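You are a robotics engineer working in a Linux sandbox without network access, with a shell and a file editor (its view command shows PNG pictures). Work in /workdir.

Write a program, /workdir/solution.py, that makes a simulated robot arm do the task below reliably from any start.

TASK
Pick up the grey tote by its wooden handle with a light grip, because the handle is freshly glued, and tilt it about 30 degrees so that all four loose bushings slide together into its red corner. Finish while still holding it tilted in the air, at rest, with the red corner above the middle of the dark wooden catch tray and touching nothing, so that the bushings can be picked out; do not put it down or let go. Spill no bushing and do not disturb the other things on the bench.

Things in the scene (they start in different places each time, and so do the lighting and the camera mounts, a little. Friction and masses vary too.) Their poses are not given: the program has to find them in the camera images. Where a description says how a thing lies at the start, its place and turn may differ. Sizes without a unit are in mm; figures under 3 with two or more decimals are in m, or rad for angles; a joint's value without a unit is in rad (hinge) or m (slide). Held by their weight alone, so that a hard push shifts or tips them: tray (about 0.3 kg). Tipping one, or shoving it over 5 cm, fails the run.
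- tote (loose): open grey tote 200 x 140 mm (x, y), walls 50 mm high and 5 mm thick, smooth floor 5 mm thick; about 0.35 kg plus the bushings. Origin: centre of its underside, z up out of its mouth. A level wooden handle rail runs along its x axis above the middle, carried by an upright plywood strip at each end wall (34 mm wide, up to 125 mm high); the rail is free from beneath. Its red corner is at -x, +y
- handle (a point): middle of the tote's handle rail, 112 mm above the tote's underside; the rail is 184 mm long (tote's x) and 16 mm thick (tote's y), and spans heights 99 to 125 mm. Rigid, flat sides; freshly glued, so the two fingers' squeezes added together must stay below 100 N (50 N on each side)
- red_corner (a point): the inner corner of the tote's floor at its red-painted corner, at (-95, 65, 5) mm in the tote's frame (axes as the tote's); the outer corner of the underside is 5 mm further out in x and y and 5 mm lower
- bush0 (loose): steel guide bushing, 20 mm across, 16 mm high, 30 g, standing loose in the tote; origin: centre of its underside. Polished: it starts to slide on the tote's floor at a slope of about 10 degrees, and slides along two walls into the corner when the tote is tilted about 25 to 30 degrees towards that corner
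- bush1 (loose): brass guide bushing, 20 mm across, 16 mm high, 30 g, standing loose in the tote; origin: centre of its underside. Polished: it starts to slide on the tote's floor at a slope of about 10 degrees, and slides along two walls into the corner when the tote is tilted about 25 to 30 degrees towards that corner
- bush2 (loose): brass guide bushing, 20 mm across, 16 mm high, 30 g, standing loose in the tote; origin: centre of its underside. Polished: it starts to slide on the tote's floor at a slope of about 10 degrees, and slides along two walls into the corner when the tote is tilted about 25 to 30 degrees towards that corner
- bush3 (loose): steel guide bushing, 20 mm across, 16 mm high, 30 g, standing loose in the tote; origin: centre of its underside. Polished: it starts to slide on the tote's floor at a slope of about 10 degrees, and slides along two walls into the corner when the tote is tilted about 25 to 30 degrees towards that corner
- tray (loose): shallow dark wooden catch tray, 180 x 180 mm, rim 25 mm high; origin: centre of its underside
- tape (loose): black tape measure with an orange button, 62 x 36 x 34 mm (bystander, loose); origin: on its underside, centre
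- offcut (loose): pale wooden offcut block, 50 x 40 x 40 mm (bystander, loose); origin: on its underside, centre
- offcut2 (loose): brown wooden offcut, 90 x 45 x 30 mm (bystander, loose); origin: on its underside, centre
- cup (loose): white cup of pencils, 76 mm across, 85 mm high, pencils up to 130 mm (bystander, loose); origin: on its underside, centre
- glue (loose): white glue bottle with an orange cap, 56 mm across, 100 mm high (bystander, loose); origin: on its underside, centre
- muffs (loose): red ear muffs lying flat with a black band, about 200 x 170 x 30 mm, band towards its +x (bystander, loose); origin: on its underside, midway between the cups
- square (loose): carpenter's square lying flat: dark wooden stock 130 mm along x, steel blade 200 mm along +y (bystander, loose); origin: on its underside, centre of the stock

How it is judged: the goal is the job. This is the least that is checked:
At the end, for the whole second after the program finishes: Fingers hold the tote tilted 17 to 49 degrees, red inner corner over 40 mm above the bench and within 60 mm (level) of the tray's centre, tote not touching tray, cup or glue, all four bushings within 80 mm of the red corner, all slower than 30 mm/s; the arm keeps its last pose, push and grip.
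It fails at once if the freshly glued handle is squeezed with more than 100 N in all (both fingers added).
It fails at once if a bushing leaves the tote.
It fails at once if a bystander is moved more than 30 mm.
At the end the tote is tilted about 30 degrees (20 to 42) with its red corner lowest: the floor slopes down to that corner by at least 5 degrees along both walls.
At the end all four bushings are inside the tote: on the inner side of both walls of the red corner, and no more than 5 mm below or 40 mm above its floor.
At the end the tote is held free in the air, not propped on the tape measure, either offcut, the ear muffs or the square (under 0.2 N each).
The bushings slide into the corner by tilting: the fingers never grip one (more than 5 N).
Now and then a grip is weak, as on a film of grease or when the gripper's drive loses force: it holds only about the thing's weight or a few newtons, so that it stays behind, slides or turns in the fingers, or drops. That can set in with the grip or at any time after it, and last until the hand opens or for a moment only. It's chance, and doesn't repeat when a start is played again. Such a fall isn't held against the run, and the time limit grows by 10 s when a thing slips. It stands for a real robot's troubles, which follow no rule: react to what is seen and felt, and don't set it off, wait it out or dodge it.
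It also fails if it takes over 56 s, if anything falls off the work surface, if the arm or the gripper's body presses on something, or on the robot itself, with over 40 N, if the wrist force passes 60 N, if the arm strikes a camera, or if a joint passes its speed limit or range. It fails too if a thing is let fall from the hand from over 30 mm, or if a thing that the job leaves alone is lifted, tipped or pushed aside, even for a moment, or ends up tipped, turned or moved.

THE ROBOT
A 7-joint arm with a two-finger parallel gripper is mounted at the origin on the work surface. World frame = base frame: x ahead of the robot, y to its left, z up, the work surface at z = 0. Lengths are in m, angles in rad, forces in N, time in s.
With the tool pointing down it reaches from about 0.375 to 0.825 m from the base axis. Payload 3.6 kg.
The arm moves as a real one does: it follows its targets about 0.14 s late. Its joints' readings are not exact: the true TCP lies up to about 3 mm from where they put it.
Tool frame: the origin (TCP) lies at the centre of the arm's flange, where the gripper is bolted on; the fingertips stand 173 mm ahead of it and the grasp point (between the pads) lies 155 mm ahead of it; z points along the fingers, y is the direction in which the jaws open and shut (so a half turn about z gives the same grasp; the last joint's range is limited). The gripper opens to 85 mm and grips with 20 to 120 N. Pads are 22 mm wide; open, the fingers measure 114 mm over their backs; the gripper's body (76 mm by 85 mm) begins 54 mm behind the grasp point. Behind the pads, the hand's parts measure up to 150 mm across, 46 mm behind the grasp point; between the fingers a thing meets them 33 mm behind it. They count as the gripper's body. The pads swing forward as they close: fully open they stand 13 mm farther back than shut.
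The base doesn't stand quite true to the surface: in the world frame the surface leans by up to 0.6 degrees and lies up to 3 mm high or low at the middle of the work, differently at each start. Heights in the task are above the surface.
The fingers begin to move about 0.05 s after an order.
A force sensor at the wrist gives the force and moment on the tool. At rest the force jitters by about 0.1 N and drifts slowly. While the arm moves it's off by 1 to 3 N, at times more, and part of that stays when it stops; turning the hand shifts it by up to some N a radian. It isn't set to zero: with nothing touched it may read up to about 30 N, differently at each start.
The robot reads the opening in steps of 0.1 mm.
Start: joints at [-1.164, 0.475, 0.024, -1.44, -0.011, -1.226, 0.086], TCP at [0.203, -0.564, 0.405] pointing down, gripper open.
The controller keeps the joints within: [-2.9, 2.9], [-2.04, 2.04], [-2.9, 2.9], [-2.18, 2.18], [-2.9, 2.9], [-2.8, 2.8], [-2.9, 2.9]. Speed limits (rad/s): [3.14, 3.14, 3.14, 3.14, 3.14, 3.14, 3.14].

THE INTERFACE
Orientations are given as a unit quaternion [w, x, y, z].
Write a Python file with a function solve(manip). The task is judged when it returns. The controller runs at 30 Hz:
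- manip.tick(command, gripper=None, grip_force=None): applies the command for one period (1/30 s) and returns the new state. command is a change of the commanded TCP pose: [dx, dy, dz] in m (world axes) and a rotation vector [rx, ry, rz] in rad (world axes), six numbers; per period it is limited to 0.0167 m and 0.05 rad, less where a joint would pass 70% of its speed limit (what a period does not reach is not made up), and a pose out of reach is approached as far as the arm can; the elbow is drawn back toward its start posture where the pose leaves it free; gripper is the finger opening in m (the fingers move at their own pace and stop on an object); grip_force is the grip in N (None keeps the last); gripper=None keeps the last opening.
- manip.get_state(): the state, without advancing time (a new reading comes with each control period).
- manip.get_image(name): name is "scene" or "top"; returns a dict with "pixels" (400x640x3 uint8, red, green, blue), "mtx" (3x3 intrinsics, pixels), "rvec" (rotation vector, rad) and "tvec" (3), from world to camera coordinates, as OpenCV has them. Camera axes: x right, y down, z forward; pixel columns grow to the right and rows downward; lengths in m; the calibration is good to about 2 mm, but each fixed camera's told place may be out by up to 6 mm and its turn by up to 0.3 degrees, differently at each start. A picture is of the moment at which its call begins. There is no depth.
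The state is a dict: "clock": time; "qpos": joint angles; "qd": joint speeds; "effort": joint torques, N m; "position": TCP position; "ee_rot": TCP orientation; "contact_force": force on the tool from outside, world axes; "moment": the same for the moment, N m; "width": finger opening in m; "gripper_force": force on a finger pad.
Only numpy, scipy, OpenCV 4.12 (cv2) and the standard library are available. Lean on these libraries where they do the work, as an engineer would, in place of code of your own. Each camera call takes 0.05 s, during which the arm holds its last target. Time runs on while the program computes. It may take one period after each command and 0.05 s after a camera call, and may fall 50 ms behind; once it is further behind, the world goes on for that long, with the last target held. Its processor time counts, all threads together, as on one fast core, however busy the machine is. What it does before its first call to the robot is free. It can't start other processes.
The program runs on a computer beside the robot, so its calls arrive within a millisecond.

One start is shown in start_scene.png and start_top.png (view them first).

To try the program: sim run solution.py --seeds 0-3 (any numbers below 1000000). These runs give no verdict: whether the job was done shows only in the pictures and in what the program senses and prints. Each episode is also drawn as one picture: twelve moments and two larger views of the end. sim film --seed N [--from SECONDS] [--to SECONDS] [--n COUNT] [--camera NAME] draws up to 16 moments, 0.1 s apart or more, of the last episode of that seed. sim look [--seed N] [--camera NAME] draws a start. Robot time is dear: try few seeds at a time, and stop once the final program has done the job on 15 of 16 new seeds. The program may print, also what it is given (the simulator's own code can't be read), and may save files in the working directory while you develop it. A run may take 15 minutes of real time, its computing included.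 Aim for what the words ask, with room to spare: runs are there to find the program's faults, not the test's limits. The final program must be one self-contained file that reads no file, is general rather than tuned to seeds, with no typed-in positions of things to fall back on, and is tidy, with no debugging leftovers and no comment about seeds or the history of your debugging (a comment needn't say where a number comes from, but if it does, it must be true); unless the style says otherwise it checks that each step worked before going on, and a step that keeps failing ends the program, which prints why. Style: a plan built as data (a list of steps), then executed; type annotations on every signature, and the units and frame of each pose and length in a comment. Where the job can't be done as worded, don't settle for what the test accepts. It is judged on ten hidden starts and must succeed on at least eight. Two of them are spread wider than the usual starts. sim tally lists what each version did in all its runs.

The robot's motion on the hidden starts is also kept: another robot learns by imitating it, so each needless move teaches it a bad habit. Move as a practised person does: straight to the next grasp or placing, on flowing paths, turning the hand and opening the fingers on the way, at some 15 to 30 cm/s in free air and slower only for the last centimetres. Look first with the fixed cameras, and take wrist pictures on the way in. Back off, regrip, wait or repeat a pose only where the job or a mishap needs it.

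View /workdir/start_scene.png

View /workdir/start_top.png

```bash
cd /workdir; ls -la; sim --help; sim run --help; sim look --help; sim film --help; nproc; python3 -V
```

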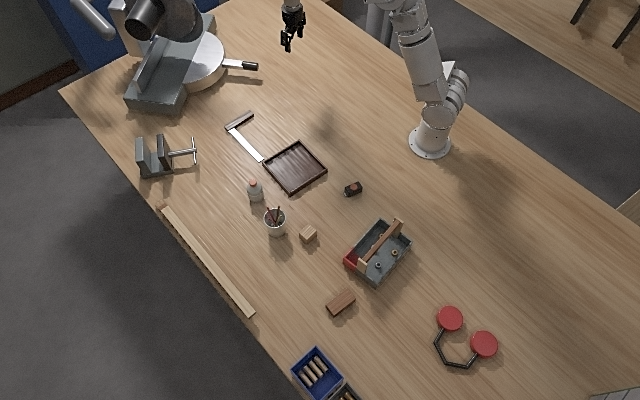

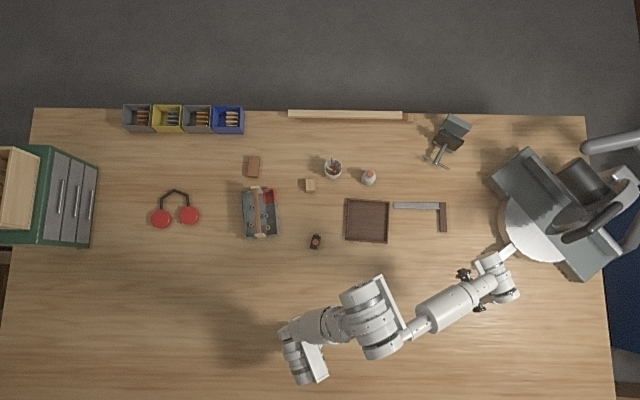

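```text
total 740
drwxr-xr-x  3 agent agent   4096 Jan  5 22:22 .
drwxr-xr-x 23 root  root    4096 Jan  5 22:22 ..
drwxr-xr-x  2 agent agent   4096 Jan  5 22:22 pics
-rw-r--r--  1 agent agent 383422 Jan  1  1970 start_scene.png
-rw-r--r--  1 agent agent 356525 Jan  1  1970 start_top.png
usage: sim [-h] {run,look,film,tally} ...

positional arguments:
  {run,look,film,tally}

options:
  -h, --help            show this help message and exit
usage: sim run [-h] [--seeds SEEDS] [--film] program

positional arguments:
  program

options:
  -h, --help     show this help message and exit
  --seeds SEEDS
  --film
usage: sim look [-h] [--seed SEED] [--camera CAMERA]

options:
  -h, --help       show this help message and exit
  --seed SEED
  --camera CAMERA
usage: sim film [-h] [--seed SEED] [--from START] [--to STOP] [--n N]
                [--camera CAMERA]

options:
  -h, --help       show this help message and exit
  --seed SEED
  --from START
  --to STOP
  --n N
  --camera CAMERA
4
Python 3.13.15
```

```bash
cd /workdir; mkdir -p data; cat > capture.py <<'E'
import numpy as np, pickle, hashlib, time
def solve(manip):
    s=manip.get_state()
    d={'state':s}
    for n in ('scene','top'):
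        d[n]=manip.get_image(n)
    d['scene2']=manip.get_image('scene'); d['top2']=manip.get_image('top')
    h=hashlib.md5(np.asarray(d['top']['tvec']).tobytes()).hexdigest()[:6]
    pickle.dump(d,open(f'/workdir/data/{h}.pkl','wb'))
    print(h); print(s); print({n:{k:v for k,v in d[n].items() if k!='pixels'} for n in ('scene','top')})
E
time sim run capture.py --seeds 0-1; ls data pics; time sim look --seed 2; ls pics
```

```text
seed 0: ran (1.5 s)
  peaks (forces smoothed over 0.04 s; joint_speed as a share of its limit): {'wrist_N': 0.01, 'joint_speed': 0.0}
  printed:
    cc95fd
    {'clock': 0.0, 'qpos': array([-1.16437238,  0.47554892,  0.02642051, -1.44041742, -0.00816561,
           -1.22502905,  0.08549401]), 'qd': array([-1.10540172e-03, -8.96282827e-04, -1.20404081e-03,  7.73158695e-04,
            4.05514379e-04,  1.27967871e-03, -1.04430515e-05]), 'effort': array([-3.19367746e-01, -4.80720782e+01, -2.40952705e+00,  1.90247027e+01,
           -1.22884330e+00,  9.74134174e-02,  2.15673546e-02]), 'position': array([ 0.20505033, -0.56409213,  0.40428338]), 'ee_rot': array([-0.00171507,  0.81872614, -0.57417984,  0.00143764]), 'contact_force': array([  6.08706841,  11.7998448 , -19.77115032]), 'moment': array([ 0.38877414, -0.01447689,  0.10990005]), 'gripper_force': 0.0, 'width': 0.085455}
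    {'scene': {'mtx': array([[433.85273591,   0.        , 317.45351328],
           [  0.        , 433.85273591, 198.45556749],
           [  0.        ,   0.        ,   1.        ]]), 'rvec': array([ 1.04633325,  2.66680574, -0.68812888]), 'tvec': array([ 0.41136955, -0.23825249,  1.73057796])}, 'top': {'mtx': array([[367.06108999,   0.        , 316.56596724],
           [  0.        , 367.06108999, 205.69873071],
           [  0.        ,   0.        ,   1.        ]]), 'rvec': array([ 2.1115723 , -2.12798605,  0.1979103 ]), 'tvec': array([-0.05794858,  0.54851888,  1.47610472])}}
seed 1: ran (1.5 s)
  peaks (forces smoothed over 0.04 s; joint_speed as a share of its limit): {'wrist_N': 0.03, 'joint_speed': 0.0}
  printed:
    481b10
    {'clock': 0.0, 'qpos': array([-1.16806388,  0.47555044,  0.02645623, -1.44041963, -0.01152061,
           -1.22483837,  0.08458167]), 'qd': array([-0.00170103, -0.00066979,  0.00052866,  0.0013379 ,  0.0006829 ,
            0.00075711,  0.00048693]), 'effort': array([ 2.66575735e-01, -4.81450866e+01, -2.34254071e+00,  1.90321924e+01,
           -1.64884373e+00,  8.40752875e-02,  2.12628612e-02]), 'position': array([ 0.20260965, -0.56511221,  0.40445496]), 'ee_rot': array([-3.08172633e-04,  8.18264982e-01, -5.74840665e-01,  7.31373090e-04]), 'contact_force': array([  1.78495773, -11.17748174,  -5.09632517]), 'moment': array([ 0.03009948, -0.00968824,  0.02187144]), 'gripper_force': 0.0, 'width': 0.085455}
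    {'scene': {'mtx': array([[433.85273591,   0.        , 317.45351328],
           [  0.        , 433.85273591, 198.45556749],
           [  0.        ,   0.        ,   1.        ]]), 'rvec': array([ 1.08477007,  2.64097127, -0.69141288]), 'tvec': array([ 0.39929806, -0.26248984,  1.69592762])}, 'top': {'mtx': array([[367.06108999,   0.        , 316.56596724],
           [  0.        , 367.06108999, 205.69873071],
           [  0.        ,   0.        ,   1.        ]]), 'rvec': array([ 2.09962541, -2.14273427,  0.1969206 ]), 'tvec': array([-0.0342076 ,  0.54514179,  1.498181  ])}}
2 run
data:
481b10.pkl
cc95fd.pkl

pics:
picture: /workdir/pics/look_1.png
look_1.png

real	0m3.249s
user	0m0.018s
sys	0m0.011s

real	0m1.685s
user	0m0.022s
sys	0m0.004s
```

```bash
cd /workdir; sed -i 's/    print(h); print(s).*/    print(h)/' capture.py; sim run capture.py --seeds 2-23 | grep -A3 '^seed' | grep -E '^seed|^    ' | paste - - | awk '{print $2,$NF}' | tr -d : > map.txt; echo "0 cc95fd
1 481b10" >> map.txt; while read s h; do mv data/$h.pkl data/s$s.pkl; done < map.txt; ls data pics; python3 -c "import cv2,scipy;print(cv2.__version__,scipy.__version__)"; python3 -c "import cv2;print(cv2.imread('pics/look_1.png').shape)"
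```

View /workdir/pics/look_1.png

```text
data:
s0.pkl
s1.pkl
s10.pkl
s11.pkl
s12.pkl
s13.pkl
s14.pkl
s15.pkl
s16.pkl
s17.pkl
s18.pkl
s19.pkl
s2.pkl
s20.pkl
s21.pkl
s22.pkl
s23.pkl
s3.pkl
s4.pkl
s5.pkl
s6.pkl
s7.pkl
s8.pkl
s9.pkl

pics:
look_1.png
4.12.0 1.16.1
(400, 640, 3)
```

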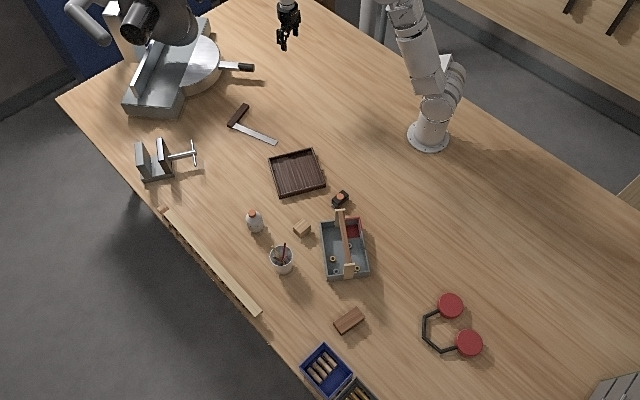

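```bash
cd /workdir; cat > util.py <<'E'
import numpy as np, cv2, pickle
def load(s): return pickle.load(open(f'data/s{s}.pkl','rb'))
def proj(c,P):
    R=cv2.Rodrigues(np.asarray(c['rvec']))[0]; q=(P@R.T+c['tvec'])@c['mtx'].T; return q[...,:2]/q[...,2:]
def rect(c,z=0,x=(0.2,0.95),y=(-0.55,0.55),r=0.003):
    X,Y=np.meshgrid(np.arange(x[1],x[0],-r),np.arange(y[1],y[0],-r),indexing='ij')
    uv=proj(c,np.dstack([X,Y,X*0+z])).astype('f4')
    return cv2.remap(c['pixels'],uv[...,0],uv[...,1],cv2.INTER_CUBIC)
def grid(ims,n):
    while len(ims)%n: ims.append(ims[0]*0)
    return np.vstack([np.hstack(ims[i:i+n]) for i in range(0,len(ims),n)])
def save(f,im): cv2.imwrite(f,im[...,::-1])
E
python3 -c "
from util import *
ims=[cv2.putText(rect(load(s)['top']),str(s),(5,20),0,.7,(255,255,0),2) for s in range(24)]
save('pics/a.png',grid(ims,5))
d=load(0)
for n in ('scene','top'):
  c=d[n];R=cv2.Rodrigues(c['rvec'])[0];print(-R.T@c['tvec'], np.std(c['pixels'].astype(float)-d[n+'2']['pixels']))
ims=[]
for s in (0,2):
  d=load(s)
  ims+=[cv2.resize(d['scene']['pixels'][130:310,230:430],None,fx=4,fy=4,interpolation=cv2.INTER_CUBIC),cv2.resize(d['top']['pixels'][110:290,215:415],None,fx=4,fy=4,interpolation=cv2.INTER_CUBIC)]
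save('pics/b.png',grid(ims,2))
"
```

View /workdir/pics/a.png

View /workdir/pics/b.png

```text
[1.0301526  0.47781476 1.38973664] 2.8745066956942904
[ 0.25912848 -0.06718378  1.55288599] 3.4050138730663244
```

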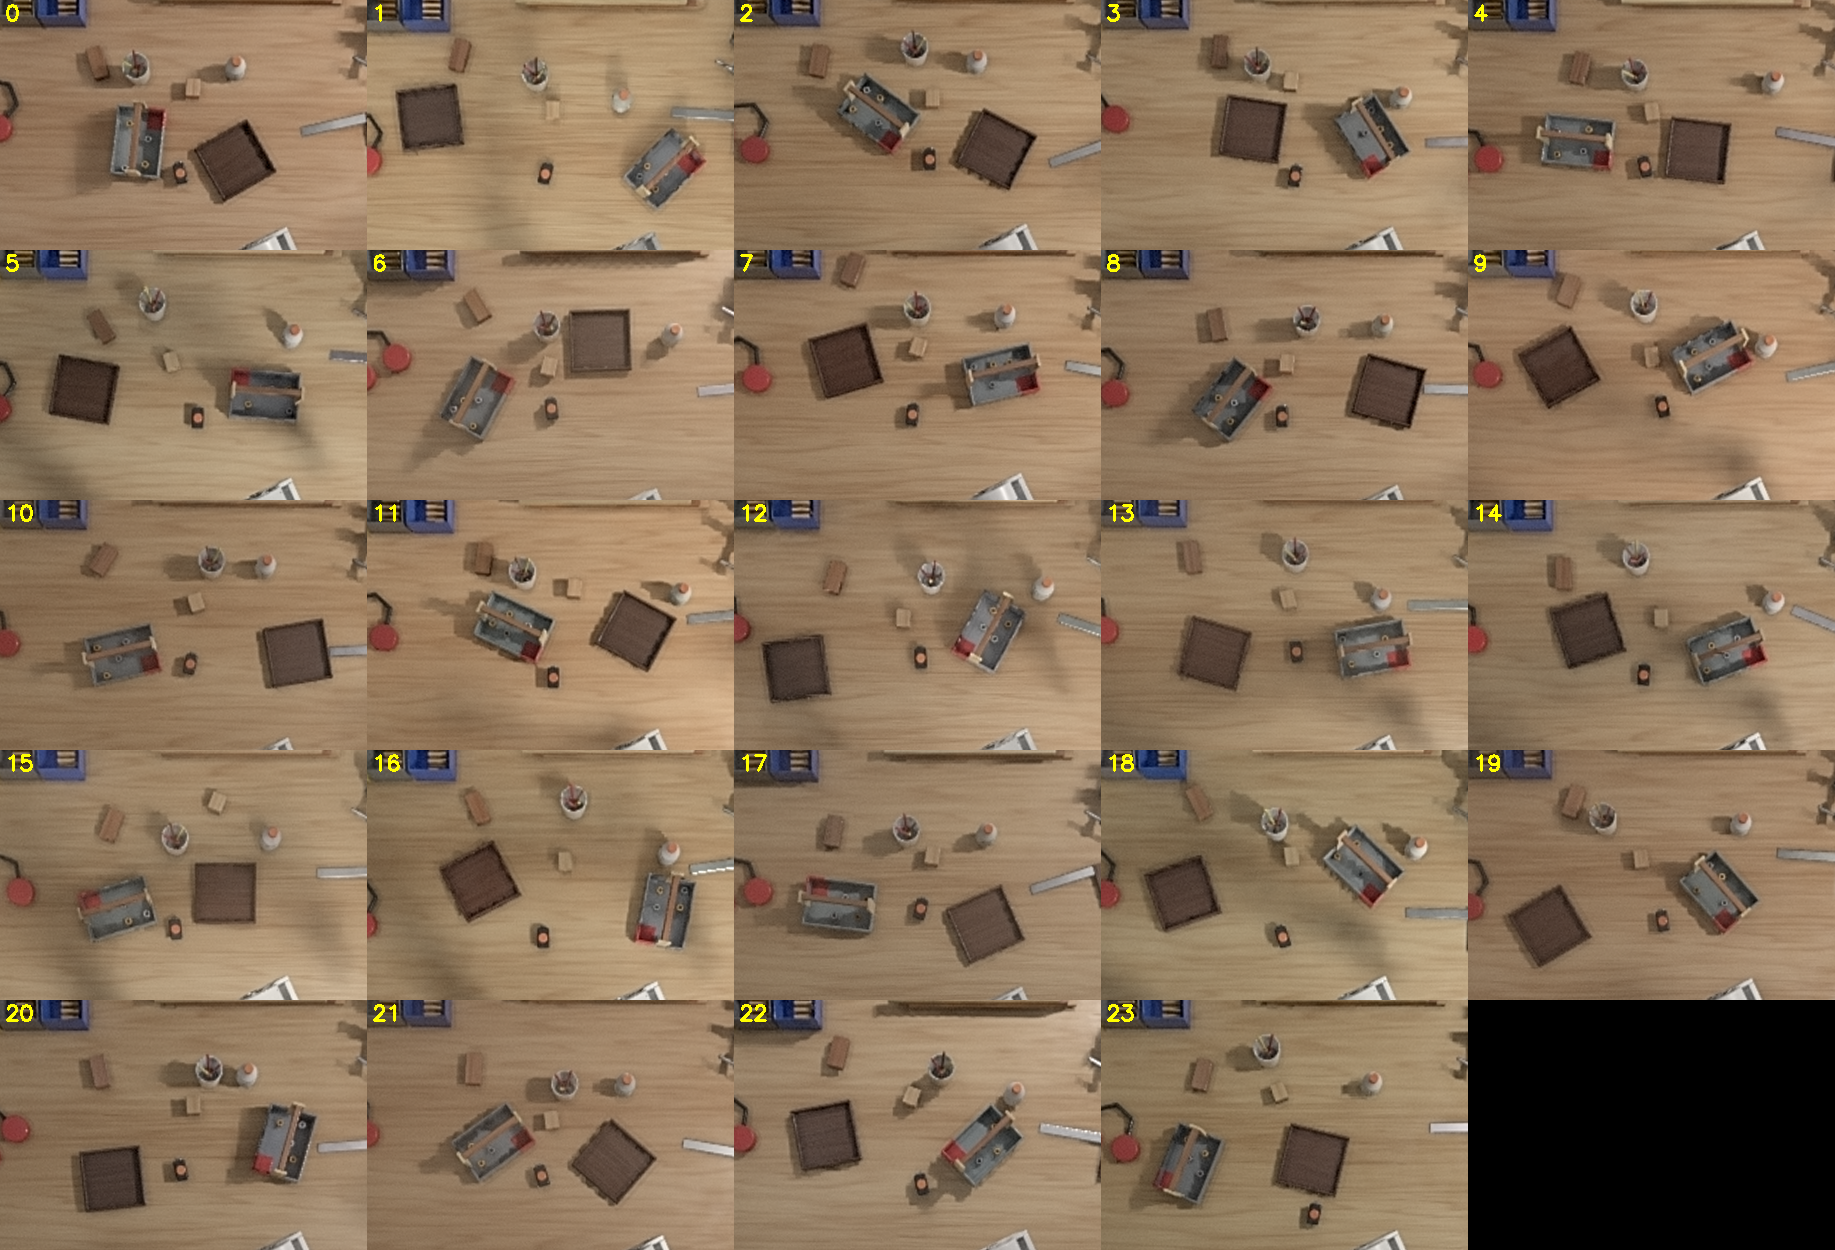

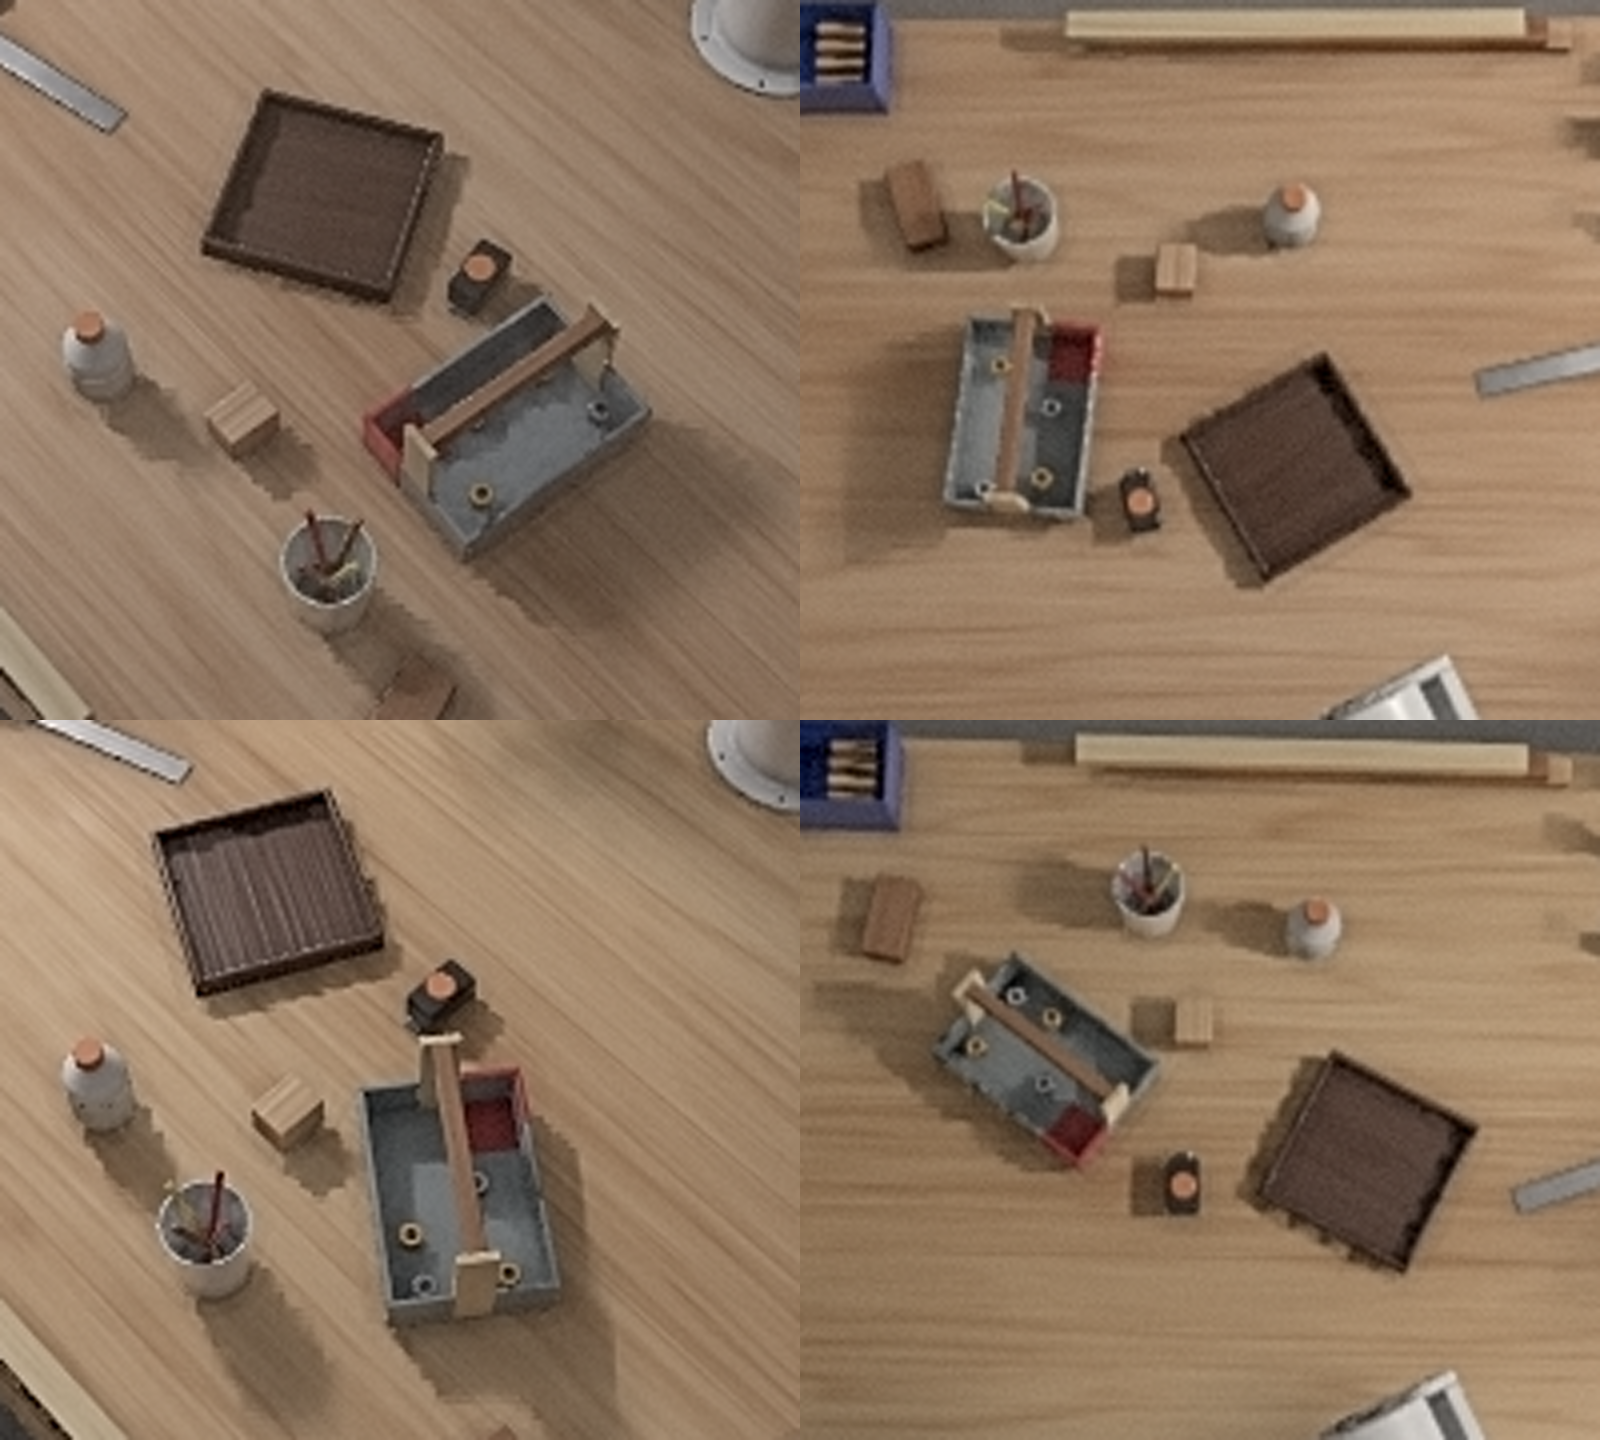

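```bash
cd /workdir; python3 -c "
from util import *
ims=[]
for s,(x,y) in {0:(.52,.14),2:(.6,.11),4:(.52,.22),5:(.51,-.24),16:(.46,-.33),23:(.46,.28)}.items():
  d=load(s)
  for n in ('scene','top'):
    u,v=proj(d[n],np.array([x,y,.05])).astype(int)
    im=((d[n]['pixels'].astype(float)+d[n+'2']['pixels'])/2).astype('u1')
    ims.append(cv2.resize(im[v-45:v+45,u-45:u+45],None,fx=5,fy=5,interpolation=cv2.INTER_CUBIC))
save('pics/a.png',grid(ims,4))
ims=[]
for s in (0,1,6):
  d=load(s)
  for n in ('scene','top'):
    L=np.log(d[n]['pixels'].astype('f4')+8)[80:330,170:470]
    ims+=[np.clip(a*255,0,255).astype('u1') for a in ((L[...,0]-L[...,2]+.2),(L[...,0]-L[...,1]+.2),(L.mean(2)-3)/2.6)]
cv2.imwrite('pics/b.png',grid(ims,6))
"
```

View /workdir/pics/a.png

View /workdir/pics/b.png

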